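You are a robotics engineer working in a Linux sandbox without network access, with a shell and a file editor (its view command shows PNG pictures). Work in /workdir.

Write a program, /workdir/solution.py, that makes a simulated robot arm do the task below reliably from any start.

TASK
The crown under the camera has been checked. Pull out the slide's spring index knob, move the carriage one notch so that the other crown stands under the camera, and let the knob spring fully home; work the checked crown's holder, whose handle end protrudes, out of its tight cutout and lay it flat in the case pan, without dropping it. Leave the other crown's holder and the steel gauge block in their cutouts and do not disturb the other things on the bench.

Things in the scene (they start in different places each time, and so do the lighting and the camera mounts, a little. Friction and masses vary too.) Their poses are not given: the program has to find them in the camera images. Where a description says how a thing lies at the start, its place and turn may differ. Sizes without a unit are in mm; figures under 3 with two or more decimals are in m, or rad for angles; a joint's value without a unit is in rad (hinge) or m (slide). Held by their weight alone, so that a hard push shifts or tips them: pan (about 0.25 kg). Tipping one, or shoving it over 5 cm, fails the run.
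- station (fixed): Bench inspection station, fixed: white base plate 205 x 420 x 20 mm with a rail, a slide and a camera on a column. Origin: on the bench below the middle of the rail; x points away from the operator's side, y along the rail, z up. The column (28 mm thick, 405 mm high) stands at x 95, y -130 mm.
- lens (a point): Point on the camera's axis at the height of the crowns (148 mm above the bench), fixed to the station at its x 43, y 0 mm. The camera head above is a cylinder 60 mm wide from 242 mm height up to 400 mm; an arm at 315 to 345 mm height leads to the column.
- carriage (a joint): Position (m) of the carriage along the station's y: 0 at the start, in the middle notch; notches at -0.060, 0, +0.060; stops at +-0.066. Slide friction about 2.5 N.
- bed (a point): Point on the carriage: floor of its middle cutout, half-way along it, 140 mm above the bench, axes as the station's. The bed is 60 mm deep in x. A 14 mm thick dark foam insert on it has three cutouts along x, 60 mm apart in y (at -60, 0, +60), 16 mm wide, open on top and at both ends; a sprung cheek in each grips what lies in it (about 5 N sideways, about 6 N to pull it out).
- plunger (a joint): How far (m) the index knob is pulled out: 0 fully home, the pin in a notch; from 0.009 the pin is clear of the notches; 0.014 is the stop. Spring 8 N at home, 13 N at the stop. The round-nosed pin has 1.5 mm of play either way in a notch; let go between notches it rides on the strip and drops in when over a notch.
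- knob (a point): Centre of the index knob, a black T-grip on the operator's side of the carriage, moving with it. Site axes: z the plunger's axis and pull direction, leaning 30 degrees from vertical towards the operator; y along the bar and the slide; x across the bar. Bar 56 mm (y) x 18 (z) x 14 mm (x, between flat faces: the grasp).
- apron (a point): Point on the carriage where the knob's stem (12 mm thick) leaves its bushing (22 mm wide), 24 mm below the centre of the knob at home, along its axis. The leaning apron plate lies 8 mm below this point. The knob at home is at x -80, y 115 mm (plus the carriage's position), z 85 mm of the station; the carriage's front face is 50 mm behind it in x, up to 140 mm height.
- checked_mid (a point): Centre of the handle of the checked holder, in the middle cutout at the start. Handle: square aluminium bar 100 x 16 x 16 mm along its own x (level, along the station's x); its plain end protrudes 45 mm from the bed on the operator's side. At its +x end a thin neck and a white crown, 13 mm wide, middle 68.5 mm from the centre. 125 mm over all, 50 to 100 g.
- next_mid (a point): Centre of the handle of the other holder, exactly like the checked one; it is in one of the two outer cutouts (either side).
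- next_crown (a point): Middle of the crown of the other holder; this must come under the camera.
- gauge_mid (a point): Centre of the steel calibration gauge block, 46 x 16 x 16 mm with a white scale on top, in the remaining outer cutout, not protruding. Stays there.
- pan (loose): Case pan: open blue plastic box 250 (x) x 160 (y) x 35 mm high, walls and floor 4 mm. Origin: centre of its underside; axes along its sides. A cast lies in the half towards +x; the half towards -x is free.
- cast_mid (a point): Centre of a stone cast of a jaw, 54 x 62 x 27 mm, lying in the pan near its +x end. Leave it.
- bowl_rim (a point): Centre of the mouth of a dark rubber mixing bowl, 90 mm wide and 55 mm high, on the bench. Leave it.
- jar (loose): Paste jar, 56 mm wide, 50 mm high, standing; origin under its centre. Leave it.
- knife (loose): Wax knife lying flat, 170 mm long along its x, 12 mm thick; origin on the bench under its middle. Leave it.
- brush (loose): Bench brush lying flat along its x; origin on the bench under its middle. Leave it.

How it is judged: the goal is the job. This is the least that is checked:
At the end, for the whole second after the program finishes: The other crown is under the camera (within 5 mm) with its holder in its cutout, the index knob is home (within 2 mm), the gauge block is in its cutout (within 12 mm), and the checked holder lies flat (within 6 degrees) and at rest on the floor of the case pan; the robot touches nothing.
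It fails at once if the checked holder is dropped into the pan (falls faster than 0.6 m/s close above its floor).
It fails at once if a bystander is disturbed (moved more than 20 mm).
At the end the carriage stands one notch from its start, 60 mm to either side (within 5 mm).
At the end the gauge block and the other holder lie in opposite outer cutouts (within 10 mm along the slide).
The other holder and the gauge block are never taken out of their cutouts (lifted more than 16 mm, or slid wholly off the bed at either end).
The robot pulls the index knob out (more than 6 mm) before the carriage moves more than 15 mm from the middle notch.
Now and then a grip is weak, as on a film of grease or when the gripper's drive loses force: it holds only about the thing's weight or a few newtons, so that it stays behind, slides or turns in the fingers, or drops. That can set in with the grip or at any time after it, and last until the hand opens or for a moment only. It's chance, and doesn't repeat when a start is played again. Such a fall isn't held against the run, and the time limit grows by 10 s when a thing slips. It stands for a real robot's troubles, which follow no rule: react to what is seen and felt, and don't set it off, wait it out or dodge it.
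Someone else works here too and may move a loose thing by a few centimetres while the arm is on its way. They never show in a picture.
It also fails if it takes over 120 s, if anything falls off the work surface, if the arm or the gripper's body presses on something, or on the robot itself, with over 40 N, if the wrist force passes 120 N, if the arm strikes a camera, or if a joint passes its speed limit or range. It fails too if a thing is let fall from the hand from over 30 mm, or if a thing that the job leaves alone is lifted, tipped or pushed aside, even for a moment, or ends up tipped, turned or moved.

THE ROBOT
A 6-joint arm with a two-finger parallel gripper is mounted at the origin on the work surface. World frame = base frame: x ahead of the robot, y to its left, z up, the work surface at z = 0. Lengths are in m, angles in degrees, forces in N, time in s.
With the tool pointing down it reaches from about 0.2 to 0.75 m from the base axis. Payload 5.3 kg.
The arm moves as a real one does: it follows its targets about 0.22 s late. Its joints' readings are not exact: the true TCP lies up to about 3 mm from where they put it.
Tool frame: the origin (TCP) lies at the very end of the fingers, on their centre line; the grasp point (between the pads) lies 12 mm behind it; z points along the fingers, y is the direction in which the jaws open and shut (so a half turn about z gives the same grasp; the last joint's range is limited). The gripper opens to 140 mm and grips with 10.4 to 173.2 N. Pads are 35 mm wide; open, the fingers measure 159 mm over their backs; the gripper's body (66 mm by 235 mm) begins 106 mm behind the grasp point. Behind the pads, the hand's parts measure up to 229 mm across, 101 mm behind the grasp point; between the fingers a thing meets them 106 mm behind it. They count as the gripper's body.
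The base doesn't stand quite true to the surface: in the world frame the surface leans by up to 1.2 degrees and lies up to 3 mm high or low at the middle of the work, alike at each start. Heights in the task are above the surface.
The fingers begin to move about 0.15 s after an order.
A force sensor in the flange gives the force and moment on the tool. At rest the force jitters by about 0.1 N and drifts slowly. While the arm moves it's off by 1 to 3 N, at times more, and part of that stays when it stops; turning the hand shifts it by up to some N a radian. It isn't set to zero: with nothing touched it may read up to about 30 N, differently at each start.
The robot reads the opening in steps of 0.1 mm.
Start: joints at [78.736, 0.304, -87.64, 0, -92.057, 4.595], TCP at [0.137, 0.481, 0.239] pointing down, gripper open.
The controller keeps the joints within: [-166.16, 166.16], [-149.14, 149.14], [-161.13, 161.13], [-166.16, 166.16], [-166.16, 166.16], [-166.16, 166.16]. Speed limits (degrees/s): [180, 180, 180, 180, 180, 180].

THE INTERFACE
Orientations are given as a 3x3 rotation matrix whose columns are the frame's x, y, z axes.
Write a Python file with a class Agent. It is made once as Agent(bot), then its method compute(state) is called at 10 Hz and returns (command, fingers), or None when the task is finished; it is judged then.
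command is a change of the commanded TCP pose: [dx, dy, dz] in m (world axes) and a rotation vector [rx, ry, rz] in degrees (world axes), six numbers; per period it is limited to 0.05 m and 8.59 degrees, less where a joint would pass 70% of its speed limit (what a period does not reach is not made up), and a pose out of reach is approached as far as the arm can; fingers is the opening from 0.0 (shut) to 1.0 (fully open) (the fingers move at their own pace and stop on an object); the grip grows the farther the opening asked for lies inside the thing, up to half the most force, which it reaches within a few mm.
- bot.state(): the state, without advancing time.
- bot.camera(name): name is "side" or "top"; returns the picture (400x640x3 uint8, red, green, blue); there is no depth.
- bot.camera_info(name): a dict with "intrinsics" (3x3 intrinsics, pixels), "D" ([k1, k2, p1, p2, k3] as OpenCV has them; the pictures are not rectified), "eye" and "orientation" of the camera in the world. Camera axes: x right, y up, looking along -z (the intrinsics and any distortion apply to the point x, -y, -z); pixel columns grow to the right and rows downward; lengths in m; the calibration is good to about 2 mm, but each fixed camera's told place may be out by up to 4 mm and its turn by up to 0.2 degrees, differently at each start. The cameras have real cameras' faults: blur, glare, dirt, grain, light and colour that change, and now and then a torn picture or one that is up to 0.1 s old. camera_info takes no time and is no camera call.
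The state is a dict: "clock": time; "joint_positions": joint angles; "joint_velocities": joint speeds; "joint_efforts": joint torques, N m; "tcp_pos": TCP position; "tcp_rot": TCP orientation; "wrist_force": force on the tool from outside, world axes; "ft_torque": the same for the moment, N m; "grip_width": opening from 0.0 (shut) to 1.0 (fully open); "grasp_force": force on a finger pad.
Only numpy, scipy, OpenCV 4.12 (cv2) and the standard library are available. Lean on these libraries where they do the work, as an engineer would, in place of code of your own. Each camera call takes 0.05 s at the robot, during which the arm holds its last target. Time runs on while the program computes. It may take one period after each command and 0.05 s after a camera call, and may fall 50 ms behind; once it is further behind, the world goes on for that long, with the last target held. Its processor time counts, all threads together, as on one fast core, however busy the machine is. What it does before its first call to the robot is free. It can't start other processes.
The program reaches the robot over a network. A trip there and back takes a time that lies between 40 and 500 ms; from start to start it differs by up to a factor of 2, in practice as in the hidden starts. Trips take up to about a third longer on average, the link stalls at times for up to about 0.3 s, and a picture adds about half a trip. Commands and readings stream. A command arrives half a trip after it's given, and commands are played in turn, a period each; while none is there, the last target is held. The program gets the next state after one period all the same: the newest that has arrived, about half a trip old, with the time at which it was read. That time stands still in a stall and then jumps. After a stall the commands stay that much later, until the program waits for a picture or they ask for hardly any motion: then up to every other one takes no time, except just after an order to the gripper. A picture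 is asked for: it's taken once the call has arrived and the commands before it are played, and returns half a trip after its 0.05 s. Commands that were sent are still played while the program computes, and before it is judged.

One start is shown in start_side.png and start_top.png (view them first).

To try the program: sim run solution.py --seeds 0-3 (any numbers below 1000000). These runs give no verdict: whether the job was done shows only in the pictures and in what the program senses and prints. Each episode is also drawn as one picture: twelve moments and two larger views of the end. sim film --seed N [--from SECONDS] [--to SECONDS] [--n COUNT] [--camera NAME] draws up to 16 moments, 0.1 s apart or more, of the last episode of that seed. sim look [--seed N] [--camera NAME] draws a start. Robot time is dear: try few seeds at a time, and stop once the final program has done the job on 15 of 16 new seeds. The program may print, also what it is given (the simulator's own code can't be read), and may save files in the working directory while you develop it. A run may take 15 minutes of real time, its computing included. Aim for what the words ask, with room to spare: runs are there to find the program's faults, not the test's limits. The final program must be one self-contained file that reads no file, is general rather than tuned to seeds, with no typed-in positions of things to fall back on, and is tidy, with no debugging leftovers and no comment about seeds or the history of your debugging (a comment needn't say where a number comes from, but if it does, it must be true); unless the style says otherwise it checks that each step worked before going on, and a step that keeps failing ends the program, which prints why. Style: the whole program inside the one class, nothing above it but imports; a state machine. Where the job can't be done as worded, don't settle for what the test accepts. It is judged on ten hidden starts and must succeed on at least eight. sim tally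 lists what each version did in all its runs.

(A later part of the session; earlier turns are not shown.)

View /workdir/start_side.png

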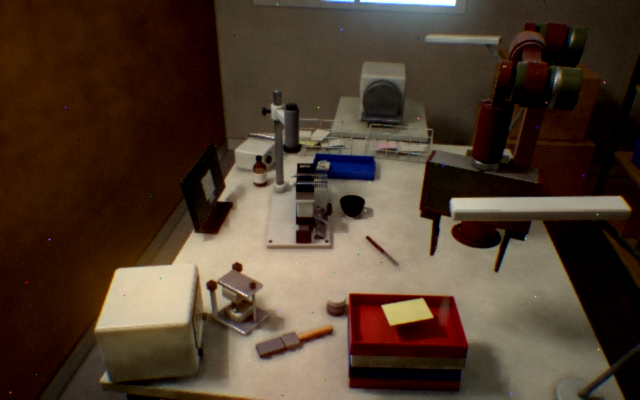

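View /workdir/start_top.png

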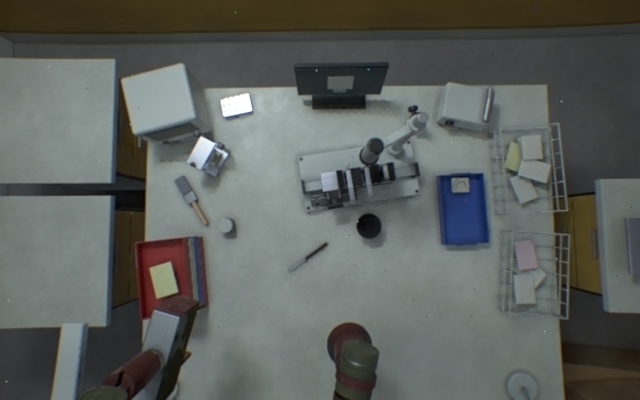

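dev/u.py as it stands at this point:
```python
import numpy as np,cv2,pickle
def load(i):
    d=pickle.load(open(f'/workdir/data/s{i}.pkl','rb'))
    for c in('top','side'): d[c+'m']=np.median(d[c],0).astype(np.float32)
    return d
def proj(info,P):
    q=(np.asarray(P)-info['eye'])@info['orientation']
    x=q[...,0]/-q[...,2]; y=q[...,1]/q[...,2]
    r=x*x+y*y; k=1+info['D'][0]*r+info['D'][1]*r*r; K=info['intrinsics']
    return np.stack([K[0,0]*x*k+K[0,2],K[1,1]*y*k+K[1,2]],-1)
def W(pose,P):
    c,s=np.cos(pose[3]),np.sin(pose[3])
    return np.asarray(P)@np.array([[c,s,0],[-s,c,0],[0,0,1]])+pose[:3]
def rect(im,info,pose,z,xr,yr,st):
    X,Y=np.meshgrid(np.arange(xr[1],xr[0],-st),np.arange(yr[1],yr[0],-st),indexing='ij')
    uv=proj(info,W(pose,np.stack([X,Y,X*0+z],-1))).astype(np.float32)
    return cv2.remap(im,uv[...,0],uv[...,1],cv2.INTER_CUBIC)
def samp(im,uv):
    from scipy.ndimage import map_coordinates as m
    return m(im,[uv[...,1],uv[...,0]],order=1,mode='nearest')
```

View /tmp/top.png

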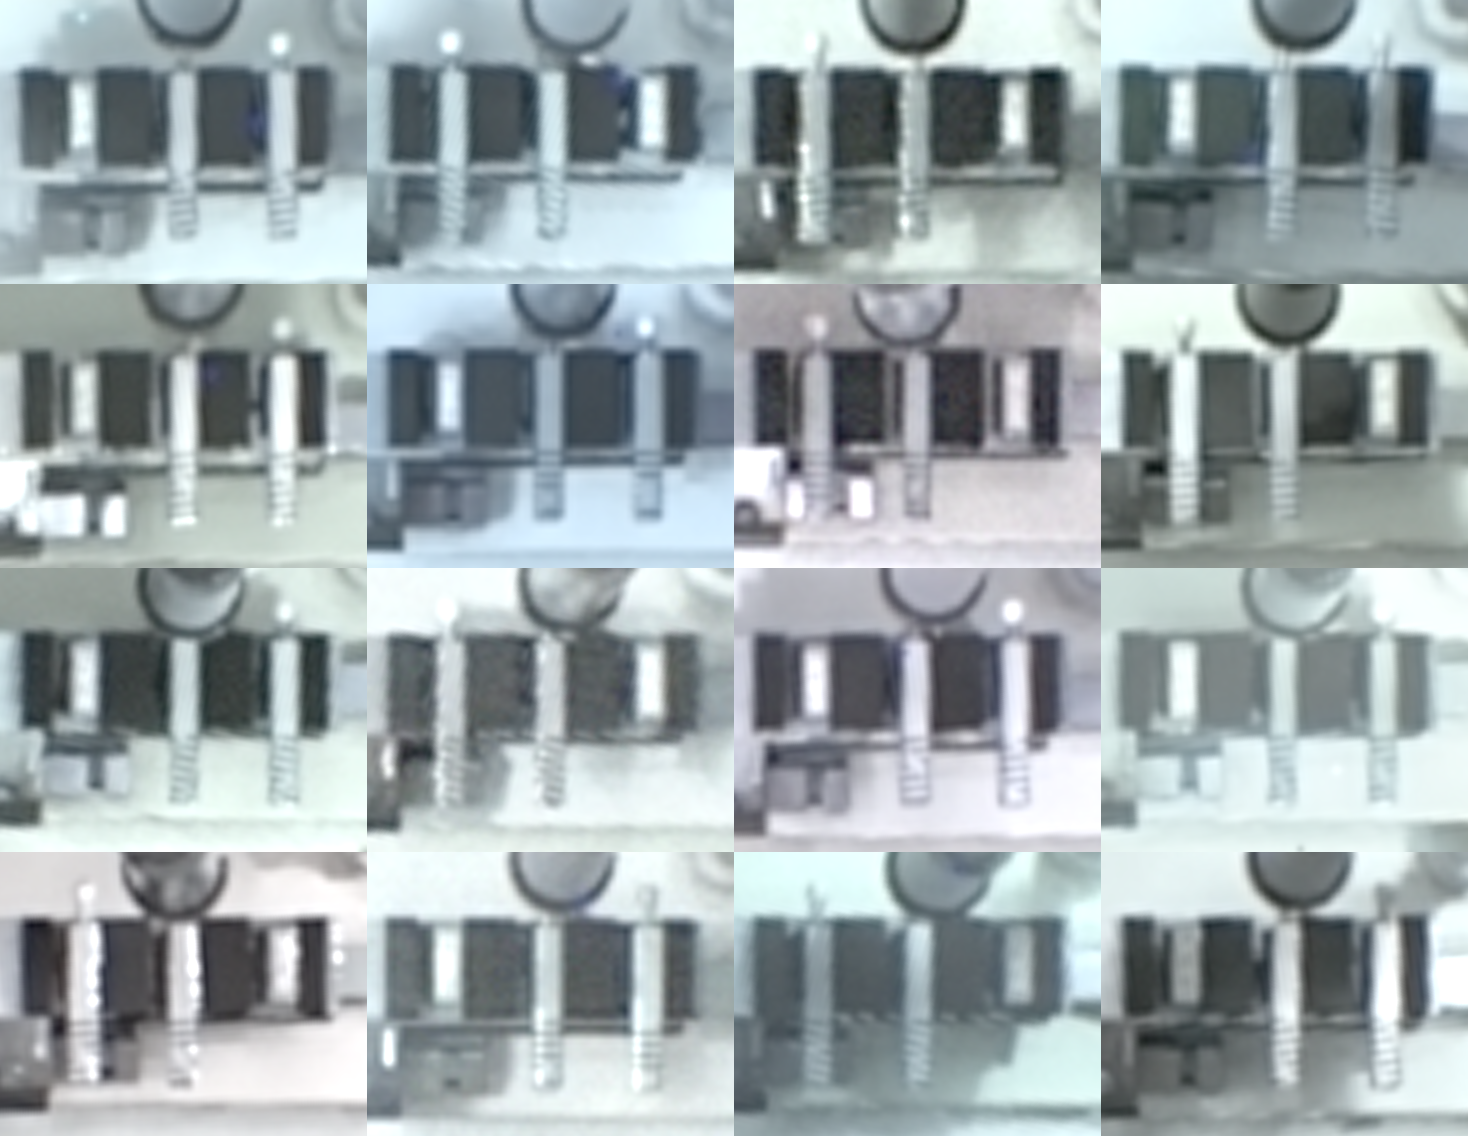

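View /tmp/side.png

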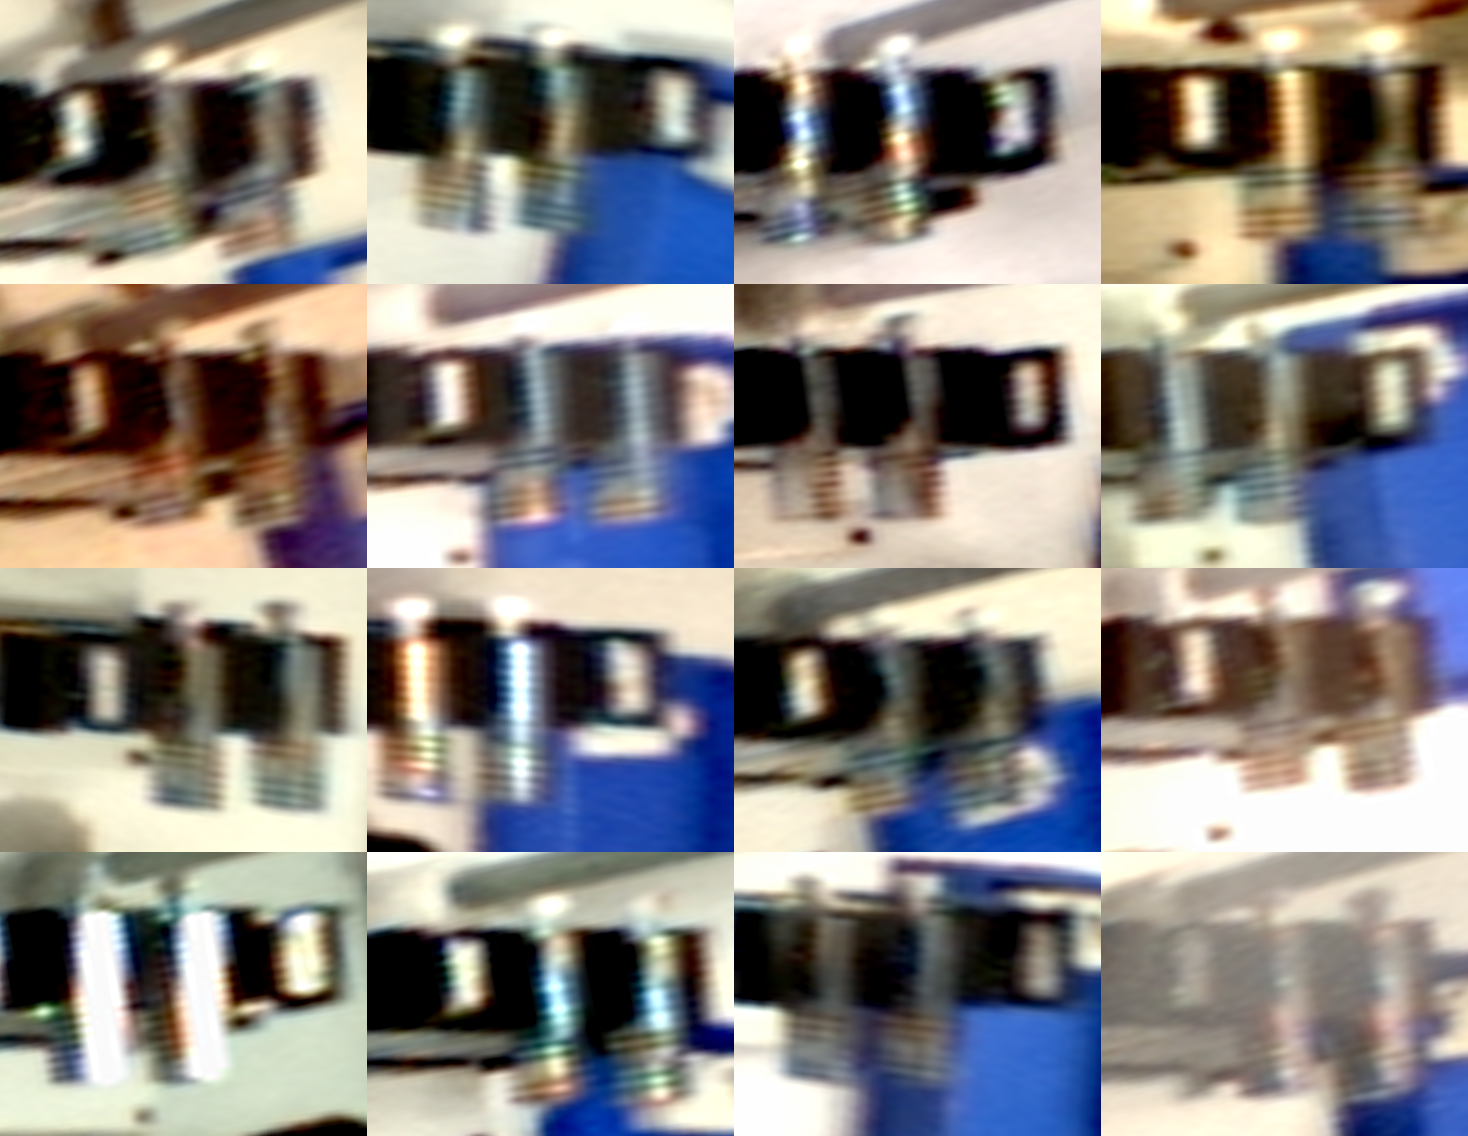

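```bash
cd /workdir/dev; cat > c.py <<'E'
from u import *
from scipy.ndimage import gaussian_filter as gf, gaussian_filter1d as g1
P=np.load('poses.npy'); L=[-1,1,1,-1,-1,-1,1,1,-1,1,-1,-1,1,-1,1,-1]
for i in range(16):
    d=load(i);p=P[i].copy();p[:3]=W(p,[0,-.0125,0]);o=[]
    for c in('top','side'):
        g=np.log(d[c+'m'].mean(2)+8)
        def patch(y0,xr,hw):
            X,Y=np.meshgrid(np.arange(*xr,.001),np.arange(-hw,hw+1e-4,.002)+y0,indexing='ij')
            uv=proj(d[c+'_info'],W(p,np.stack([X,Y,X*0+.154],-1))).astype(np.float32)
            return cv2.remap(g,uv[...,0],uv[...,1],cv2.INTER_CUBIC)
        e=[];f=[];s=[]
        for y in(.06,0,-.06):
            a=patch(y,(-.082,-.036),.006); h=(a-g1(a,2,axis=0))[10:-10]; e.append(h.std())
            a=patch(y,(-.04,.02),.004).mean(1); f.append(a[30:50].mean()-a[11:16].mean())
        o+=[np.round(np.array(e)*100,1),round(L[i]*np.log(e[0]/e[2]),2),round(-L[i]*(f[0]-f[2]),2)]
    print(i,L[i],*o)
E
python3 c.py
cat > exp.py <<'E'
import numpy as np,pickle,time
from scipy.spatial.transform import Rotation as Ro
class Agent:
    def __init__(s,bot): s.bot=bot;s.g=s.run();s.log=[];s.pics=[];s.tag=''
    def compute(s,st):
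        s.st=st
        c=next(s.g,None)
        if c is None:
            pickle.dump((s.log,s.pics),open('/workdir/data/exp.pkl','wb'));return None
        s.log.append((s.tag,st,s.p.copy(),s.w))
        return c,s.w/.14
    def move(s,p,R=None,v=.2,smooth=True):
        R=s.R if R is None else R
        d=p-s.p;r=Ro.from_matrix(R@s.R.T).as_rotvec(degrees=True)
        n=max(1,int(np.ceil(10*max(np.linalg.norm(d)/v,np.linalg.norm(r)/35))))
        u=np.linspace(0,1,n+1)
        if smooth:u=u*u*(3-2*u)
        for k in np.diff(u):
            s.p=s.p+d*k; yield np.r_[d*k,r*k]
        s.R=R
    def wait(s,n):
        for i in range(n): yield np.zeros(6)
    def pic(s): s.pics.append((s.tag,s.st,s.bot.camera('top'),s.bot.camera('side')))
    def run(s):
        s.p=s.st['tcp_pos'].copy();s.R=s.st['tcp_rot'];s.w=0
        a=-.01;Q=Ro.from_euler('z',a).as_matrix();o=np.array([.6047,.0302,0])
        ax=Q@[-.5,0,.866025];ey=Q[:,1];ex=np.cross(ey,ax)
        k=o+Q@[-.08,.115,.085]
        s.tag='go';yield from s.move(k+ax*.06,np.c_[ey,ex,-ax]);yield from s.wait(10)
        s.tag='near';yield from s.move(k+ax*.022,v=.05);yield from s.wait(10);s.pic()
        f0=s.st['wrist_force'];s.tag='touch'
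        for i in range(70):
            if (s.st['wrist_force']-f0)@ax>4:break
            yield from s.move(s.p-ax*.0004)
        yield from s.wait(12);top=s.st['tcp_pos']
        s.tag='up';yield from s.move(s.p+ax*.012,v=.03);s.w=.04;yield from s.wait(12)
        s.tag='down';yield from s.move(top-ax*.019,v=.03);yield from s.wait(10);s.pic()
        s.tag='close';f0=s.st['wrist_force']
        while s.w>.012:
            s.w-=.001;yield from s.wait(1)
            if np.linalg.norm(s.st['wrist_force']-f0)>6:break
        yield from s.wait(12)
        s.tag='open';s.w=.04;yield from s.wait(10)
        yield from s.move(s.p+ax*.08,v=.1);yield from s.wait(8);s.pic()
E
cd ..; sim run dev/exp.py --seeds 5; python3 - <<'E'
import pickle,numpy as np
np.set_printoptions(precision=2,suppress=True,linewidth=200)
log,pics=pickle.load(open('/workdir/data/exp.pkl','rb'))
ax=np.array([-.5,0,.866]);ex=np.array([.866,0,.5]);B=np.array([ex,[0,1,0],ax]);k=np.array([.6047-.08+.00115,.0302+.115+.0008,.085])
f0=log[0][1]['wrist_force'];t0=log[0][1]['ft_torque']
for t,s,p,w in log: print(t,'%.2f'%s['clock'],B@(p-k)*1e3,B@(s['tcp_pos']-k)*1e3,B@(s['wrist_force']-f0),(s['ft_torque']-t0)*10,'%.1f %.1f %.1f'%(w*1e3,s['grip_width']*140,s['grasp_force']))
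E
```

```text
0 -1 [2.1 2.7 3.1] 0.39 0.3 [4.4 4.5 1.8] -0.91 1.02
1 1 [2.  2.4 0.3] 1.76 0.26 [3.7 5.2 0.4] 2.11 0.4
2 1 [2.8 2.7 0.7] 1.34 0.62 [4.8 7.8 0.3] 2.94 2.6
3 -1 [2.8 2.9 2.4] -0.15 0.92 [1.4 5.5 5.9] 1.43 3.0
4 -1 [3.6 3.1 2.6] -0.34 0.22 [8.8 4.  5.3] -0.5 2.55
5 -1 [3.3 2.4 2.5] -0.27 0.46 [6.2 3.  3.7] -0.5 1.72
6 1 [2.  2.2 0.4] 1.73 0.52 [8.2 3.8 0.3] 3.19 1.94
7 1 [3.  3.2 0.2] 2.55 0.72 [2.8 5.  0.7] 1.48 2.48
8 -1 [2.7 2.4 2.7] -0.01 0.46 [0.4 4.1 4.7] 2.34 -0.36
9 1 [2.2 2.7 0.4] 1.61 0.5 [1.8 1.9 1.8] 0.02 0.79
10 -1 [2.8 2.8 2.7] -0.05 0.41 [13.   3.7  3.6] -1.29 1.49
11 -1 [1.6 1.5 1.5] -0.08 0.27 [2.4 3.1 3.2] 0.31 0.23
12 1 [2.9 3.  0.2] 2.81 0.6 [3.7 4.1 0.3] 2.43 0.39
13 -1 [2.8 2.5 2.6] -0.09 0.45 [17.4  9.6  8.5] -0.72 1.32
14 1 [2.2 2.2 0.7] 1.19 0.72 [4.2 3.6 0.5] 2.21 -0.37
15 -1 [3.3 2.6 2.9] -0.11 0.56 [1.6 2.8 3.7] 0.81 0.49
seed 5: ran (24.65 s)
  peaks (forces smoothed over 0.04 s; joint_speed as a share of its limit): {'wrist_N': 52.47, 'joint_speed': 0.16}
seed 5 drawn, picture: /workdir/pics/film_17_5.png
1 run
go 0.00 [-259.53  333.29  326.05] [-260.66  334.74  327.2 ] [0. 0. 0.] [0. 0. 0.] 0.0 139.9 0.0
go 0.00 [-256.27  329.11  322.7 ] [-260.66  334.74  327.2 ] [0. 0. 0.] [0. 0. 0.] 0.0 139.9 0.0
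go 0.09 [-251.05  322.41  317.35] [-260.66  334.74  327.21] [ 0.04 -0.14 -0.22] [0.07 0.05 0.  ] 0.0 139.9 0.0
go 0.12 [-244.05  313.43  310.18] [-260.68  334.74  327.2 ] [-0.03  0.05 -0.26] [ 0.04  0.04 -0.04] 0.0 139.9 0.0
go 0.12 [-235.45  302.39  301.36] [-260.68  334.74  327.2 ] [-0.03  0.05 -0.26] [ 0.04  0.04 -0.04] 0.0 139.9 0.0
go 0.38 [-225.42  289.53  291.08] [-260.77  334.59  327.09] [0.32 1.13 0.43] [ 1.18 -0.16 -0.02] 0.0 116.9 0.0
go 0.46 [-214.15  275.06  279.53] [-260.64  332.75  325.97] [-0.16  0.31  0.08] [ 0.26  0.43 -0.04] 0.0 95.4 0.0
go 0.59 [-201.81  259.23  266.88] [-258.01  329.52  323.6 ] [-0.84  0.67  0.06] [ 0.85  0.7  -0.22] 0.0 55.7 0.0
go 0.68 [-188.58  242.26  253.32] [-254.87  326.31  320.73] [-0.15  0.75 -0.1 ] [ 0.83  0.86 -0.12] 0.0 28.3 0.0
go 0.78 [-174.64  224.37  239.03] [-249.28  319.89  315.53] [-0.69  0.75 -0.01] [ 0.34  1.19 -0.23] 0.0 4.7 0.0
go 0.89 [-160.17  205.8   224.19] [-241.24  310.2   307.74] [-0.2   0.74 -0.21] [ 0.44  1.57 -0.56] 0.0 0.5 0.0
go 0.98 [-145.34  186.77  208.99] [-233.05  300.09  299.61] [-1.26  1.31  1.59] [ 0.38  1.95 -0.79] 0.0 0.5 0.0
go 1.07 [-130.33  167.52  193.6 ] [-223.8   288.49  290.32] [-1.18  0.17  1.26] [ 0.09  2.39 -0.89] 0.0 0.5 0.0
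go 1.18 [-115.32  148.26  178.21] [-211.61  273.05  277.95] [-0.87  1.4   1.25] [ 0.14  3.07 -1.36] 0.0 0.5 0.0
go 1.27 [-100.49  129.23  163.01] [-200.34  258.75  266.46] [-1.02  0.42  0.34] [-0.05  3.67 -1.66] 0.0 0.5 0.0
go 1.38 [-86.01 110.66 148.17] [-186.02  240.62  251.91] [-0.65 -0.41  0.25] [-0.15  4.6  -2.13] 0.0 0.5 0.0
go 1.48 [-72.07  92.77 133.88] [-172.13  222.91  237.7 ] [-1.26 -0.08 -0.1 ] [-0.3   5.31 -2.49] 0.0 0.5 0.0
go 1.57 [-58.84  75.8  120.32] [-158.9   206.09  224.21] [-1.06  0.04  0.09] [-0.65  5.78 -2.78] 0.0 0.5 0.0
go 1.67 [-46.5   59.97 107.67] [-145.39  188.88  210.4 ] [-1.37  0.84 -0.61] [-0.51  6.53 -3.3 ] 0.0 0.5 0.0
go 1.77 [-35.23  45.51  96.12] [-130.49  169.86  195.15] [-1.01 -0.93  1.25] [-0.77  7.08 -3.72] 0.0 0.5 0.0
go 1.90 [-25.21  32.64  85.84] [-110.67  144.5   174.84] [-1.42 -0.2   0.39] [-0.92  8.59 -4.47] 0.0 0.5 0.0
go 1.98 [-16.6   21.61  77.02] [-99.69 130.4  163.56] [-1.44 -1.2   1.06] [-0.97  9.1  -4.83] 0.0 0.5 0.0
go 2.09 [-9.6  12.62 69.85] [-83.06 108.99 146.46] [-0.45 -0.18  0.63] [-1.02 10.26 -5.43] 0.0 0.5 0.0
go 2.14 [-4.38  5.93 64.5 ] [-76.17 100.08 139.35] [-2.61  0.17  0.68] [-1.   10.36 -5.61] 0.0 0.5 0.0
go 2.27 [-1.12  1.74 61.15] [-59.72  78.75 122.4 ] [-2.38 -0.64  0.5 ] [-1.24 11.14 -6.2 ] 0.0 0.5 0.0
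go 2.33 [ 0.01  0.29 60.  ] [-52.5   69.37 114.98] [-3.15 -1.26  0.11] [-1.18 11.6  -6.4 ] 0.0 0.5 0.0
go 2.48 [ 0.01  0.29 60.  ] [-35.59  47.22  97.49] [-2.17 -1.39  0.15] [-1.43 12.58 -7.04] 0.0 0.5 0.0
go 2.57 [ 0.01  0.29 60.  ] [-26.57  35.38  88.22] [-1.71 -1.36 -0.55] [-1.47 13.13 -7.42] 0.0 0.5 0.0
go 2.66 [ 0.01  0.29 60.  ] [-18.73  25.04  80.15] [-2.11 -0.47 -0.15] [-1.58 13.4  -7.69] 0.0 0.5 0.0
go 2.77 [ 0.01  0.29 60.  ] [-10.68  14.34  71.84] [-2.21 -1.33 -0.36] [-1.64 14.02 -8.01] 0.0 0.5 0.0
go 2.88 [ 0.01  0.29 60.  ] [-5.55  7.85 66.65] [-3.14 -0.88  0.08] [-1.73 14.27 -8.26] 0.0 0.5 0.0
go 2.97 [ 0.01  0.29 60.  ] [-2.34  4.1  63.75] [-2.17 -0.95 -0.26] [-1.64 14.3  -8.29] 0.0 0.5 0.0
go 3.05 [ 0.01  0.29 60.  ] [-0.67  2.25 62.33] [-3.09 -0.73 -0.21] [-1.52 14.79 -8.35] 0.0 0.5 0.0
go 3.15 [ 0.01  0.29 60.  ] [ 0.33  1.28 61.57] [-3.26 -0.39  0.27] [-1.37 14.87 -8.32] 0.0 0.5 0.0
go 3.29 [ 0.01  0.29 60.  ] [ 0.82  0.88 61.19] [-2.97 -0.48  0.46] [-1.3  15.11 -8.27] 0.0 0.5 0.0
go 3.40 [ 0.01  0.29 60.  ] [ 0.93  0.79 61.1 ] [-3.18 -0.61  0.36] [-1.32 15.13 -8.26] 0.0 0.5 0.0
near 3.48 [ 0.01  0.29 58.36] [ 0.94  0.75 61.06] [-3.28 -0.48  0.4 ] [-1.31 15.13 -8.27] 0.0 0.5 0.0
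near 3.57 [ 0.01  0.26 54.06] [ 0.97  0.71 61.06] [-3.23 -0.45  0.16] [-1.26 15.15 -8.21] 0.0 0.5 0.0
near 3.68 [ 0.01  0.23 47.97] [ 0.99  0.67 61.05] [-3.29 -0.53  0.27] [-1.26 15.16 -8.3 ] 0.0 0.5 0.0
near 3.78 [ 0.   0.2 41. ] [ 1.    0.64 61.04] [-3.56 -0.63  0.  ] [-1.32 15.09 -8.28] 0.0 0.5 0.0
near 3.89 [ 0.    0.16 34.02] [ 1.08  0.64 60.99] [-3.49 -0.26  0.06] [-1.3  15.26 -8.3 ] 0.0 0.5 0.0
near 3.98 [ 0.    0.13 27.93] [ 1.23  0.75 60.44] [-2.74 -0.49  0.83] [-1.39 15.01 -8.23] 0.0 0.5 0.0
near 4.07 [ 0.    0.11 23.63] [ 0.99  0.83 58.59] [-2.67 -0.34  1.07] [-1.35 15.12 -8.32] 0.0 0.5 0.0
near 4.17 [ 0.   0.1 22. ] [ 0.57  0.9  54.18] [-2.98 -0.6   1.09] [-1.3  15.17 -8.2 ] 0.0 0.5 0.0
near 4.25 [ 0.   0.1 22. ] [ 0.63  0.66 50.1 ] [-2.55  0.09  0.82] [-1.39 14.9  -8.23] 0.0 0.5 0.0
near 4.38 [ 0.   0.1 22. ] [ 0.42  0.49 41.57] [-2.34 -0.7   0.72] [-1.37 14.93 -8.19] 0.0 0.5 0.0
near 4.46 [ 0.   0.1 22. ] [ 0.33  0.41 36.68] [-2.64  0.7   0.47] [-1.11 14.89 -8.19] 0.0 0.5 0.0
near 4.54 [ 0.   0.1 22. ] [ 0.26  0.35 31.72] [-3.19 -0.55  0.06] [-1.45 14.91 -8.13] 0.0 0.5 0.0
near 4.67 [ 0.   0.1 22. ] [ 0.18  0.25 25.95] [-2.64 -0.36 -0.41] [-1.28 14.85 -8.16] 0.0 0.5 0.0
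near 4.77 [ 0.   0.1 22. ] [ 0.23  0.25 23.94] [-3.36 -0.66  0.14] [-1.33 14.88 -8.2 ] 0.0 0.5 0.0
near 4.88 [ 0.   0.1 22. ] [ 0.35  0.32 22.95] [-3.27 -0.8   0.22] [-1.28 14.92 -8.14] 0.0 0.5 0.0
near 4.99 [ 0.   0.1 22. ] [ 0.41  0.37 22.59] [-3.19 -0.46  0.08] [-1.24 15.02 -8.15] 0.0 0.5 0.0
near 5.08 [ 0.   0.1 22. ] [ 0.44  0.4  22.5 ] [-2.95 -0.27  0.11] [-1.21 15.03 -8.11] 0.0 0.5 0.0
near 5.17 [ 0.   0.1 22. ] [ 0.43  0.41 22.45] [-2.9  -0.27  0.42] [-1.18 14.98 -8.14] 0.0 0.5 0.0
touch 5.28 [ 0.   0.1 21.6] [ 0.42  0.41 22.42] [-2.77 -0.36  0.29] [-1.27 14.94 -8.21] 0.0 0.5 0.0
touch 6.27 [ 0.   0.1 21.2] [ 0.37  0.36 22.35] [-2.67 -0.37  0.2 ] [-1.31 14.76 -8.16] 0.0 0.5 0.0
touch 6.39 [ 0.   0.1 20.8] [ 0.35  0.34 22.34] [-2.78 -0.46  0.47] [-1.23 14.82 -8.19] 0.0 0.5 0.0
touch 6.49 [ 0.   0.1 20.4] [ 0.35  0.37 22.35] [-2.78 -0.53  0.28] [-1.3  14.85 -8.11] 0.0 0.5 0.0
touch 6.58 [ 0.    0.09 20.  ] [ 0.36  0.35 22.35] [-2.73 -0.35  0.52] [-1.32 14.8  -8.1 ] 0.0 0.5 0.0
touch 6.70 [ 0.    0.09 19.6 ] [ 0.31  0.43 22.19] [-3.48 -0.45  0.12] [-1.61 15.79 -8.3 ] 0.0 0.5 0.0
touch 6.80 [ 0.    0.09 19.2 ] [ 0.45  0.68 21.77] [-3.09 -0.58  0.34] [-1.44 14.81 -8.19] 0.0 0.5 0.0
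touch 6.92 [ 0.    0.09 18.8 ] [ 0.47  0.52 21.31] [-3.12 -0.49 -0.04] [-1.33 14.91 -8.17] 0.0 0.5 0.0
touch 6.98 [ 0.    0.09 18.4 ] [ 0.49  0.53 21.07] [-3.22 -0.66 -0.06] [-1.13 15.06 -8.16] 0.0 0.5 0.0
touch 7.10 [ 0.    0.08 18.  ] [ 0.28  0.06 20.44] [-2.82 -0.62  0.06] [-1.42 15.02 -8.22] 0.0 0.5 0.0
touch 7.20 [ 0.    0.08 17.6 ] [ 0.22  0.11 20.04] [-3.   -0.36  0.53] [-1.42 15.   -8.22] 0.0 0.5 0.0
touch 7.31 [ 0.    0.08 17.2 ] [ 0.26  0.2  19.67] [-3.23 -0.82  0.26] [-1.32 15.06 -8.2 ] 0.0 0.5 0.0
touch 7.41 [ 0.    0.08 16.8 ] [ 0.26  0.28 19.35] [-3.12 -0.73  0.28] [-1.4  15.02 -8.26] 0.0 0.5 0.0
touch 7.48 [ 0.    0.08 16.4 ] [ 0.28  0.32 19.13] [-2.8  -0.42  0.42] [-1.25 15.02 -8.22] 0.0 0.5 0.0
touch 7.62 [ 0.    0.07 16.  ] [ 0.26  0.4  18.66] [-3.31 -0.97  0.26] [-1.3  15.03 -8.25] 0.0 0.5 0.0
touch 7.71 [ 0.    0.07 15.6 ] [ 0.22  0.42 18.31] [-3.28 -0.77  0.31] [-1.4  15.04 -8.23] 0.0 0.5 0.0
touch 7.82 [ 0.    0.07 15.2 ] [ 0.26  0.36 17.88] [-3.4  -0.48 -0.06] [-1.21 15.09 -8.22] 0.0 0.5 0.0
touch 7.91 [ 0.    0.07 14.8 ] [ 0.49  0.22 17.57] [-3.02 -0.78  0.19] [-1.42 15.04 -8.28] 0.0 0.5 0.0
touch 8.01 [ 0.    0.07 14.4 ] [ 0.46  0.24 17.17] [-2.82 -0.11  0.32] [-1.27 14.97 -8.21] 0.0 0.5 0.0
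touch 8.10 [ 0.    0.06 14.  ] [ 0.39  0.28 16.78] [-2.84 -0.1   0.18] [-1.17 14.97 -8.2 ] 0.0 0.5 0.0
touch 8.10 [ 0.    0.06 13.6 ] [ 0.39  0.28 16.78] [-2.84 -0.1   0.18] [-1.17 14.97 -8.2 ] 0.0 0.5 0.0
touch 8.30 [ 0.    0.06 13.2 ] [ 0.3   0.35 15.96] [-2.79 -0.37  0.58] [-1.26 15.04 -8.12] 0.0 0.5 0.0
touch 8.41 [ 0.    0.06 12.8 ] [ 0.24  0.4  15.53] [-2.83 -0.29 -0.07] [-1.28 14.78 -8.13] 0.0 0.5 0.0
touch 8.51 [ 0.    0.06 12.4 ] [ 0.2   0.42 15.21] [-2.88 -0.33  0.  ] [-1.23 14.83 -8.09] 0.0 0.5 0.0
touch 8.62 [ 0.    0.05 12.  ] [ 0.45  0.24 14.89] [-2.84 -0.07  0.03] [-1.26 14.77 -8.23] 0.0 0.5 0.0
touch 8.71 [ 0.    0.05 11.6 ] [ 0.5   0.22 14.56] [-2.52 -0.41  0.28] [-1.26 14.84 -8.09] 0.0 0.5 0.0
touch 8.80 [ 0.    0.05 11.2 ] [ 0.43  0.24 14.19] [-2.66 -0.37  0.28] [-1.34 14.96 -8.18] 0.0 0.5 0.0
touch 8.88 [ 0.    0.05 10.8 ] [ 0.39  0.26 13.88] [-2.74 -0.28  0.62] [-1.35 14.87 -8.23] 0.0 0.5 0.0
touch 9.00 [ 0.    0.05 10.4 ] [ 0.33  0.32 13.37] [-2.87 -0.61  0.17] [-1.32 15.05 -8.23] 0.0 0.5 0.0
touch 9.07 [ 0.    0.04 10.  ] [ 0.27  0.34 13.09] [-3.06 -0.45  0.42] [-1.31 14.93 -8.13] 0.0 0.5 0.0
touch 9.20 [0.   0.04 9.6 ] [ 0.23  0.4  12.56] [-2.52 -0.41  0.29] [-1.24 14.74 -8.17] 0.0 0.5 0.0
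touch 9.28 [0.   0.04 9.2 ] [ 0.19  0.4  12.21] [-3.02 -0.17  0.43] [-0.99 15.04 -8.03] 0.0 0.5 0.0
touch 9.28 [0.   0.04 8.8 ] [ 0.19  0.4  12.21] [-3.02 -0.17  0.43] [-0.99 15.04 -8.03] 0.0 0.5 0.0
touch 9.50 [0.   0.04 8.4 ] [ 0.43  0.23 11.39] [-2.98 -0.89  0.38] [-1.46 14.91 -8.22] 0.0 0.5 0.0
touch 9.60 [0.   0.03 8.  ] [ 0.37  0.26 10.97] [-2.37 -0.86  0.55] [-1.43 14.92 -8.21] 0.0 0.5 0.0
touch 9.70 [0.   0.03 7.6 ] [ 0.32  0.3  10.57] [-2.71 -0.39  0.27] [-1.33 14.92 -8.14] 0.0 0.5 0.0
touch 9.81 [0.   0.03 7.2 ] [ 0.27  0.34 10.12] [-2.8  -0.01  0.88] [-1.27 14.8  -8.12] 0.0 0.5 0.0
touch 9.91 [0.   0.03 6.8 ] [0.24 0.39 9.72] [-2.62 -0.2   0.21] [-1.35 14.86 -8.18] 0.0 0.5 0.0
touch 10.01 [0.   0.03 6.4 ] [0.3  0.29 9.32] [-2.88 -0.59  0.15] [-1.32 14.74 -8.11] 0.0 0.5 0.0
touch 10.11 [0.   0.02 6.  ] [0.49 0.18 8.97] [-2.49 -0.25  0.  ] [-1.25 14.61 -8.13] 0.0 0.5 0.0
touch 10.21 [0.   0.02 5.6 ] [0.42 0.22 8.55] [-2.85 -0.54  0.15] [-1.21 14.75 -8.13] 0.0 0.5 0.0
touch 10.28 [0.   0.02 5.2 ] [0.39 0.25 8.25] [-2.8  -0.85 -0.04] [-1.26 14.83 -8.11] 0.0 0.5 0.0
touch 10.39 [0.   0.02 5.2 ] [0.35 0.29 7.84] [-3.02 -0.84  4.29] [-2.55 15.98 -8.88] 0.0 0.5 2.0
touch 10.48 [0.   0.02 5.2 ] [0.36 0.29 7.75] [-5.14 -1.13 14.58] [-3.34 20.36 -9.32] 0.0 0.5 7.2
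touch 10.60 [0.   0.02 5.2 ] [0.36 0.28 7.67] [-7.12 -1.6  24.81] [ -5.02  25.1  -10.33] 0.0 0.5 12.2
touch 10.70 [0.   0.02 5.2 ] [0.43 0.26 7.62] [-10.62  -0.6   34.55] [-1.96 34.38 -8.59] 0.0 0.5 17.0
touch 10.81 [0.   0.02 5.2 ] [0.45 0.28 7.57] [-11.32  -1.82  42.87] [ -5.79  36.74 -10.8 ] 0.0 0.5 21.3
touch 10.88 [0.   0.02 5.2 ] [0.44 0.29 7.54] [-12.09  -2.32  46.76] [ -7.39  37.99 -11.66] 0.0 0.5 23.2
touch 10.97 [0.   0.02 5.2 ] [0.47 0.27 7.52] [-14.76  -0.37  50.15] [-3.03 45.42 -9.23] 0.0 0.5 25.0
touch 11.11 [0.   0.02 5.2 ] [0.45 0.27 7.5 ] [-15.07  -0.97  51.26] [-3.75 46.08 -9.61] 0.0 0.5 25.3
touch 11.21 [0.   0.02 5.2 ] [0.47 0.26 7.51] [-14.92  -1.13  51.24] [-3.93 46.17 -9.72] 0.0 0.5 25.4
touch 11.29 [0.   0.02 5.2 ] [0.46 0.24 7.5 ] [-14.92  -1.08  51.85] [-3.94 46.26 -9.73] 0.0 0.5 25.4
touch 11.41 [0.   0.02 5.2 ] [0.49 0.27 7.52] [-14.76  -0.88  51.61] [-3.97 46.19 -9.77] 0.0 0.5 25.4
touch 11.51 [0.   0.02 5.2 ] [0.47 0.25 7.51] [-15.13  -0.99  51.39] [-3.99 46.17 -9.69] 0.0 0.5 25.4
up 11.57 [0.   0.03 7.07] [0.48 0.27 7.51] [-14.95  -1.25  51.27] [-4.   46.25 -9.71] 0.0 0.5 25.4
up 11.71 [ 0.    0.05 11.2 ] [0.48 0.27 7.51] [-15.16  -1.    51.39] [-3.99 46.26 -9.81] 0.0 0.5 25.4
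up 11.80 [ 0.    0.07 15.32] [0.48 0.26 7.51] [-15.13  -1.34  51.53] [-4.05 46.26 -9.79] 0.0 0.5 25.4
up 11.91 [ 0.    0.08 17.2 ] [0.46 0.25 7.5 ] [-15.16  -1.4   51.4 ] [-3.99 46.24 -9.75] 0.0 0.5 25.4
up 12.01 [ 0.    0.08 17.2 ] [0.46 0.27 7.5 ] [-15.11  -0.84  51.19] [-3.95 46.22 -9.75] 40.0 0.5 25.4
up 12.12 [ 0.    0.08 17.2 ] [0.48 0.26 7.51] [-14.59  -1.08  51.41] [-4.02 46.23 -9.78] 40.0 0.5 25.4
up 12.16 [ 0.    0.08 17.2 ] [0.48 0.26 7.56] [-15.34  -1.1   44.84] [-3.56 47.28 -9.52] 40.0 0.5 22.1
up 12.32 [ 0.    0.08 17.2 ] [ 1.06 -0.48  9.21] [-3.39  0.22 -0.04] [-0.89 15.07 -8.07] 40.0 0.5 0.0
up 12.40 [ 0.    0.08 17.2 ] [ 0.19 -2.12 11.28] [-2.44 -0.88  0.3 ] [-1.37 14.81 -8.25] 40.0 0.5 0.0
up 12.51 [ 0.    0.08 17.2 ] [-0.06 -2.58 13.68] [-3.3  -0.43  0.39] [-1.02 14.84 -8.17] 40.0 12.6 0.0
up 12.60 [ 0.    0.08 17.2 ] [-0.12 -2.27 15.01] [-2.53 -0.53  0.36] [-1.37 14.61 -8.21] 40.0 34.2 0.0
up 12.70 [ 0.    0.08 17.2 ] [-0.73 -1.39 15.81] [-2.93 -0.38 -0.03] [-1.15 14.86 -8.02] 40.0 39.3 0.0
up 12.81 [ 0.    0.08 17.2 ] [-1.   -0.83 16.31] [-2.87 -0.33  0.56] [-1.2  14.93 -8.2 ] 40.0 40.0 0.0
up 12.92 [ 0.    0.08 17.2 ] [-1.18 -0.51 16.56] [-2.89 -0.6   0.34] [-1.22 14.71 -8.16] 40.0 40.0 0.0
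up 13.00 [ 0.    0.08 17.2 ] [-1.29 -0.42 16.63] [-2.79 -0.56 -0.08] [-1.24 14.76 -8.07] 40.0 40.0 0.0
up 13.11 [ 0.    0.08 17.2 ] [-1.22 -0.29 16.77] [-3.54 -0.76 -0.02] [-1.49 15.06 -8.21] 40.0 40.0 0.0
down 13.18 [ 0.02  0.08 16.39] [-0.58  0.01 17.09] [-2.96 -0.83 -0.28] [-1.31 14.74 -8.1 ] 40.0 40.0 0.0
down 13.32 [ 0.05  0.09 14.21] [ 0.02  0.28 17.38] [-2.9  -0.48 -0.19] [-1.35 14.6  -8.04] 40.0 40.0 0.0
down 13.39 [ 0.11  0.1  11.  ] [ 0.17  0.35 17.46] [-2.97 -1.15 -0.04] [-1.42 14.75 -8.15] 40.0 40.0 0.0
down 13.50 [0.17 0.11 7.1 ] [ 0.27  0.42 17.51] [-2.94 -0.8  -0.13] [-1.46 14.8  -8.16] 40.0 40.0 0.0
down 13.59 [0.24 0.13 2.86] [ 0.33  0.44 17.55] [-3.01 -0.54  0.03] [-1.41 14.8  -8.14] 40.0 40.0 0.0
down 13.64 [ 0.31  0.14 -1.39] [ 0.32  0.43 17.54] [-3.03 -0.81 -0.13] [-1.36 14.83 -8.15] 40.0 40.0 0.0
down 13.78 [ 0.37  0.15 -5.29] [ 0.31  0.43 17.54] [-2.87 -0.7  -0.04] [-1.38 14.85 -8.19] 40.0 40.0 0.0
down 13.92 [ 0.43  0.16 -8.5 ] [ 0.19  1.45 15.95] [-3.48  0.53  0.62] [-0.51 15.66 -7.65] 40.0 40.0 0.0
down 14.01 [  0.46   0.17 -10.68] [ 0.69  2.8  12.78] [-2.45 -0.19  0.78] [-1.3  14.76 -8.1 ] 40.0 40.0 0.0
down 14.11 [  0.48   0.17 -11.49] [0.82 3.32 8.49] [-3.62  0.15  0.63] [-1.22 15.27 -8.09] 40.0 40.0 0.0
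down 14.18 [  0.48   0.17 -11.49] [1.38 3.   5.16] [-3.15  0.14  0.61] [-1.33 14.94 -8.16] 40.0 40.0 0.0
down 14.28 [  0.48   0.17 -11.49] [2.38 2.39 1.3 ] [-2.73 -0.66 -0.18] [-1.41 14.78 -8.24] 40.0 40.0 0.0
down 14.41 [  0.48   0.17 -11.49] [ 3.29  1.92 -3.66] [-2.51 -0.47  0.31] [-1.45 15.1  -8.23] 40.0 40.0 0.0
down 14.51 [  0.48   0.17 -11.49] [ 2.66  1.33 -6.95] [-2.99 -0.36 -0.1 ] [-1.37 14.98 -8.18] 40.0 40.0 0.0
down 14.62 [  0.48   0.17 -11.49] [ 1.71  0.79 -9.34] [-2.78 -0.36  0.16] [-1.21 14.96 -8.17] 40.0 40.0 0.0
down 14.71 [  0.48   0.17 -11.49] [  1.32   0.59 -10.31] [-2.73 -0.45  0.46] [-1.5  15.03 -8.21] 40.0 40.0 0.0
down 14.81 [  0.48   0.17 -11.49] [  1.1    0.49 -10.78] [-3.08 -0.71  0.57] [-1.46 15.04 -8.27] 40.0 40.0 0.0
down 14.90 [  0.48   0.17 -11.49] [  1.03   0.48 -10.94] [-2.87 -0.57  0.43] [-1.42 15.08 -8.23] 40.0 40.0 0.0
down 14.98 [  0.48   0.17 -11.49] [  0.94   0.46 -11.03] [-3.01 -0.42  0.68] [-1.47 15.09 -8.24] 40.0 40.0 0.0
down 15.12 [  0.48   0.17 -11.49] [  0.9    0.43 -11.08] [-3.28 -0.25  0.64] [-1.37 15.18 -8.26] 40.0 40.0 0.0
close 15.20 [  0.48   0.17 -11.49] [  0.86   0.44 -11.1 ] [-3.   -0.32  0.67] [-1.38 15.18 -8.26] 39.0 40.0 0.0
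close 16.15 [  0.48   0.17 -11.49] [  0.83   0.42 -11.13] [-3.04 -0.71  0.91] [-1.4  15.2  -8.24] 38.0 40.0 0.0
close 16.25 [  0.48   0.17 -11.49] [  0.81   0.41 -11.15] [-3.19 -0.54  0.84] [-1.34 15.15 -8.23] 37.0 40.0 0.0
close 16.33 [  0.48   0.17 -11.49] [  0.82   0.42 -11.13] [-3.16 -0.62  0.63] [-1.33 15.06 -8.26] 36.0 40.0 0.0
close 16.39 [  0.48   0.17 -11.49] [  0.83   0.42 -11.13] [-2.99 -0.28  0.71] [-1.31 15.09 -8.27] 35.0 40.0 0.0
close 16.56 [  0.48   0.17 -11.49] [  0.82   0.41 -11.14] [-2.79 -0.56  0.45] [-1.36 15.1  -8.19] 34.0 39.1 0.0
close 16.66 [  0.48   0.17 -11.49] [  0.85   0.43 -11.13] [-3.09 -0.55  0.83] [-1.34 15.04 -8.28] 33.0 38.1 0.0
close 16.76 [  0.48   0.17 -11.49] [  0.81   0.41 -11.14] [-3.02 -0.48  0.72] [-1.36 15.09 -8.15] 32.0 37.1 0.0
close 16.86 [  0.48   0.17 -11.49] [  0.82   0.41 -11.14] [-2.72 -0.67  0.98] [-1.4  15.1  -8.23] 31.0 36.1 0.0
close 16.97 [  0.48   0.17 -11.49] [  0.84   0.42 -11.13] [-2.76 -0.38  0.71] [-1.36 15.11 -8.28] 30.0 35.0 0.0
close 17.03 [  0.48   0.17 -11.49] [  0.81   0.4  -11.14] [-3.07 -0.48  0.59] [-1.44 15.08 -8.25] 29.0 34.3 0.0
close 17.17 [  0.48   0.17 -11.49] [  0.81   0.43 -11.14] [-2.8  -0.53  0.68] [-1.38 15.13 -8.3 ] 28.0 32.9 0.0
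close 17.26 [  0.48   0.17 -11.49] [  0.81   0.43 -11.14] [-2.89 -0.32  0.74] [-1.34 15.1  -8.16] 27.0 32.2 0.0
close 17.36 [  0.48   0.17 -11.49] [  0.81   0.41 -11.15] [-2.85 -0.41  0.85] [-1.3  15.08 -8.25] 26.0 31.2 0.0
close 17.45 [  0.48   0.17 -11.49] [  0.82   0.41 -11.14] [-3.06 -0.53  0.62] [-1.36 15.06 -8.25] 25.0 30.3 0.0
close 17.54 [  0.48   0.17 -11.49] [  0.82   0.42 -11.13] [-3.04 -0.35  0.5 ] [-1.39 15.1  -8.29] 24.0 29.3 0.0
close 17.63 [  0.48   0.17 -11.49] [  0.82   0.41 -11.14] [-3.04 -0.48  0.74] [-1.43 15.1  -8.3 ] 23.0 28.5 0.0
close 17.69 [  0.48   0.17 -11.49] [  0.82   0.39 -11.14] [-3.27 -0.39  1.02] [-1.41 15.08 -8.3 ] 22.0 28.0 0.0
close 17.87 [  0.48   0.17 -11.49] [  0.83   0.42 -11.14] [-3.17 -0.2   0.46] [-1.37 15.06 -8.29] 21.0 26.2 0.0
close 17.94 [  0.48   0.17 -11.49] [  0.82   0.41 -11.14] [-3.12 -0.46  0.65] [-1.32 15.14 -8.23] 20.0 25.4 0.0
close 18.04 [  0.48   0.17 -11.49] [  0.82   0.42 -11.14] [-2.75 -0.57  0.49] [-1.39 15.09 -8.25] 19.0 24.4 0.0
close 18.16 [  0.48   0.17 -11.49] [  0.81   0.43 -11.13] [-3.25 -0.49  0.65] [-1.4  15.16 -8.3 ] 18.0 23.3 0.0
close 18.25 [  0.48   0.17 -11.49] [  0.84   0.43 -11.13] [-3.03 -0.56  0.31] [-1.33 15.14 -8.25] 17.0 22.4 0.0
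close 18.35 [  0.48   0.17 -11.49] [  0.82   0.43 -11.14] [-2.69 -0.35  0.66] [-1.32 15.07 -8.24] 16.0 21.4 0.0
close 18.46 [  0.48   0.17 -11.49] [  1.2    0.45 -11.1 ] [-0.43 -1.09 -0.82] [-3.06  9.72 -8.97] 15.0 20.3 1.0
close 18.53 [  0.48   0.17 -11.49] [  1.55   0.47 -11.07] [ 2.68 -2.52 -3.16] [-5.01  0.93 -9.59] 15.0 19.6 2.9
close 18.65 [  0.48   0.17 -11.49] [  2.07   0.46 -11.06] [ 4.03 -1.98 -3.75] [-4.33 -1.48 -9.05] 15.0 18.4 3.3
close 18.76 [  0.48   0.17 -11.49] [  2.53   0.45 -11.06] [ 6.02 -2.23 -6.72] [-4.16 -6.91 -8.69] 15.0 17.4 4.4
close 18.85 [  0.48   0.17 -11.49] [  2.99   0.46 -11.02] [ 8.29 -2.07 -8.19] [ -5.13 -12.69  -9.07] 15.0 16.5 5.5
close 18.96 [  0.48   0.17 -11.49] [  3.46   0.49 -11.  ] [10.57 -1.79 -8.31] [ -5.61 -18.64  -9.17] 15.0 15.5 6.7
close 19.06 [  0.48   0.17 -11.49] [  3.59   0.47 -10.99] [10.85 -2.16 -8.29] [ -5.73 -20.02  -9.19] 15.0 15.2 7.1
close 19.13 [  0.48   0.17 -11.49] [  3.61   0.47 -10.99] [10.97 -2.27 -8.46] [ -5.61 -20.14  -9.16] 15.0 15.2 7.1
close 19.26 [  0.48   0.17 -11.49] [  3.57   0.46 -11.  ] [10.85 -2.73 -8.6 ] [ -5.54 -20.01  -9.13] 15.0 15.2 7.1
close 19.31 [  0.48   0.17 -11.49] [  3.6    0.49 -10.99] [11.07 -2.29 -8.35] [ -5.53 -20.03  -9.06] 15.0 15.2 7.1
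close 19.47 [  0.48   0.17 -11.49] [  3.58   0.47 -11.  ] [11.02 -1.91 -8.33] [ -5.53 -19.99  -9.01] 15.0 15.2 7.1
close 19.56 [  0.48   0.17 -11.49] [  3.6    0.48 -10.99] [11.16 -2.45 -8.49] [ -5.6  -20.01  -9.11] 15.0 15.2 7.1
close 19.66 [  0.48   0.17 -11.49] [  3.61   0.47 -10.99] [11.21 -2.22 -8.34] [ -5.53 -20.04  -9.09] 15.0 15.2 7.1
open 19.76 [  0.48   0.17 -11.49] [  3.61   0.48 -10.99] [10.82 -2.33 -8.38] [ -5.58 -20.02  -9.05] 40.0 15.2 7.1
open 19.82 [  0.48   0.17 -11.49] [  3.6    0.49 -10.99] [11.13 -2.49 -8.51] [ -5.6  -20.01  -9.06] 40.0 15.2 7.1
open 19.94 [  0.48   0.17 -11.49] [  3.6    0.47 -11.  ] [11.18 -2.49 -8.39] [ -5.62 -20.06  -9.07] 40.0 15.2 7.1
open 20.05 [  0.48   0.17 -11.49] [  3.6    0.48 -10.99] [11.01 -2.22 -8.08] [ -5.53 -20.04  -9.05] 40.0 15.2 7.1
open 20.12 [  0.48   0.17 -11.49] [  3.61   0.48 -10.99] [10.95 -2.28 -8.3 ] [ -5.56 -20.08  -9.09] 40.0 15.2 7.1
open 20.26 [  0.48   0.17 -11.49] [  3.08   0.34 -11.17] [-3.17 -0.15  0.43] [-0.75 14.75 -7.94] 40.0 25.4 0.0
open 20.36 [  0.48   0.17 -11.49] [  3.05   0.33 -11.18] [-3.03 -0.72  0.41] [-1.33 15.25 -8.28] 40.0 38.1 0.0
open 20.46 [  0.48   0.17 -11.49] [  3.04   0.34 -11.18] [-3.37 -0.59  0.11] [-1.47 15.26 -8.36] 40.0 39.8 0.0
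open 20.56 [  0.48   0.17 -11.49] [  3.06   0.33 -11.18] [-2.89 -0.98  0.64] [-1.44 15.17 -8.32] 40.0 40.0 0.0
open 20.64 [  0.48   0.17 -11.49] [  3.05   0.33 -11.18] [-3.04 -0.73  0.3 ] [-1.45 15.16 -8.37] 40.0 40.0 0.0
open 20.75 [ 0.48  0.19 -8.05] [  3.04   0.33 -11.19] [-3.13 -0.96  0.06] [-1.42 15.19 -8.34] 40.0 40.0 0.0
open 20.84 [0.48 0.23 1.01] [  3.05   0.34 -11.18] [-2.89 -0.6   0.07] [-1.53 15.15 -8.27] 40.0 40.0 0.0
open 20.93 [ 0.48  0.3  13.83] [  3.04   0.32 -11.18] [-2.85 -0.46  0.19] [-1.51 15.17 -8.32] 40.0 40.0 0.0
open 21.06 [ 0.48  0.37 28.51] [  3.06   0.34 -11.18] [-3.12 -1.04  0.23] [-1.48 15.1  -8.36] 40.0 40.0 0.0
open 21.16 [ 0.48  0.44 43.2 ] [  3.05   0.33 -11.18] [-3.07 -0.55  0.21] [-1.49 15.16 -8.34] 40.0 40.0 0.0
open 21.26 [ 0.48  0.51 56.01] [  2.63  -0.19 -11.04] [-2.46  0.68 -1.04] [-0.53 15.03 -7.75] 40.0 40.0 0.0
open 21.37 [ 0.48  0.55 65.07] [ 0.42 -2.54 -6.41] [-1.81  0.15 -0.86] [-1.25 14.65 -8.29] 40.0 40.0 0.0
open 21.45 [ 0.48  0.57 68.51] [-1.38 -2.73  0.91] [-2.41 -0.75 -1.57] [-0.96 14.43 -8.01] 40.0 40.0 0.0
open 21.57 [ 0.48  0.57 68.51] [-3.53 -2.81 14.45] [-3.37 -0.06  0.31] [-1.24 15.15 -8.1 ] 40.0 40.0 0.0
open 21.64 [ 0.48  0.57 68.51] [-3.41 -2.55 24.54] [-3.37 -0.55  0.51] [-1.13 14.7  -8.06] 40.0 40.0 0.0
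open 21.72 [ 0.48  0.57 68.51] [-3.07 -2.3  34.73] [-3.1  -0.55  0.43] [-0.99 14.62 -7.99] 40.0 40.0 0.0
open 21.80 [ 0.48  0.57 68.51] [-2.81 -2.09 45.15] [-1.98 -0.06  0.49] [-0.96 14.76 -8.  ] 40.0 40.0 0.0
open 21.92 [ 0.48  0.57 68.51] [-1.94 -1.41 56.96] [-2.8  -0.43  0.7 ] [-0.96 14.69 -8.02] 40.0 40.0 0.0
open 22.07 [ 0.48  0.57 68.51] [-0.35 -0.17 65.09] [-2.93 -0.43  0.43] [-1.16 14.56 -8.13] 40.0 40.0 0.0
open 22.16 [ 0.48  0.57 68.51] [ 0.06  0.22 66.98] [-2.83 -0.07 -0.09] [-0.92 14.66 -8.12] 40.0 40.0 0.0
open 22.24 [ 0.48  0.57 68.51] [ 0.27  0.44 67.82] [-2.86 -0.23 -0.38] [-0.93 14.75 -8.14] 40.0 40.0 0.0
```

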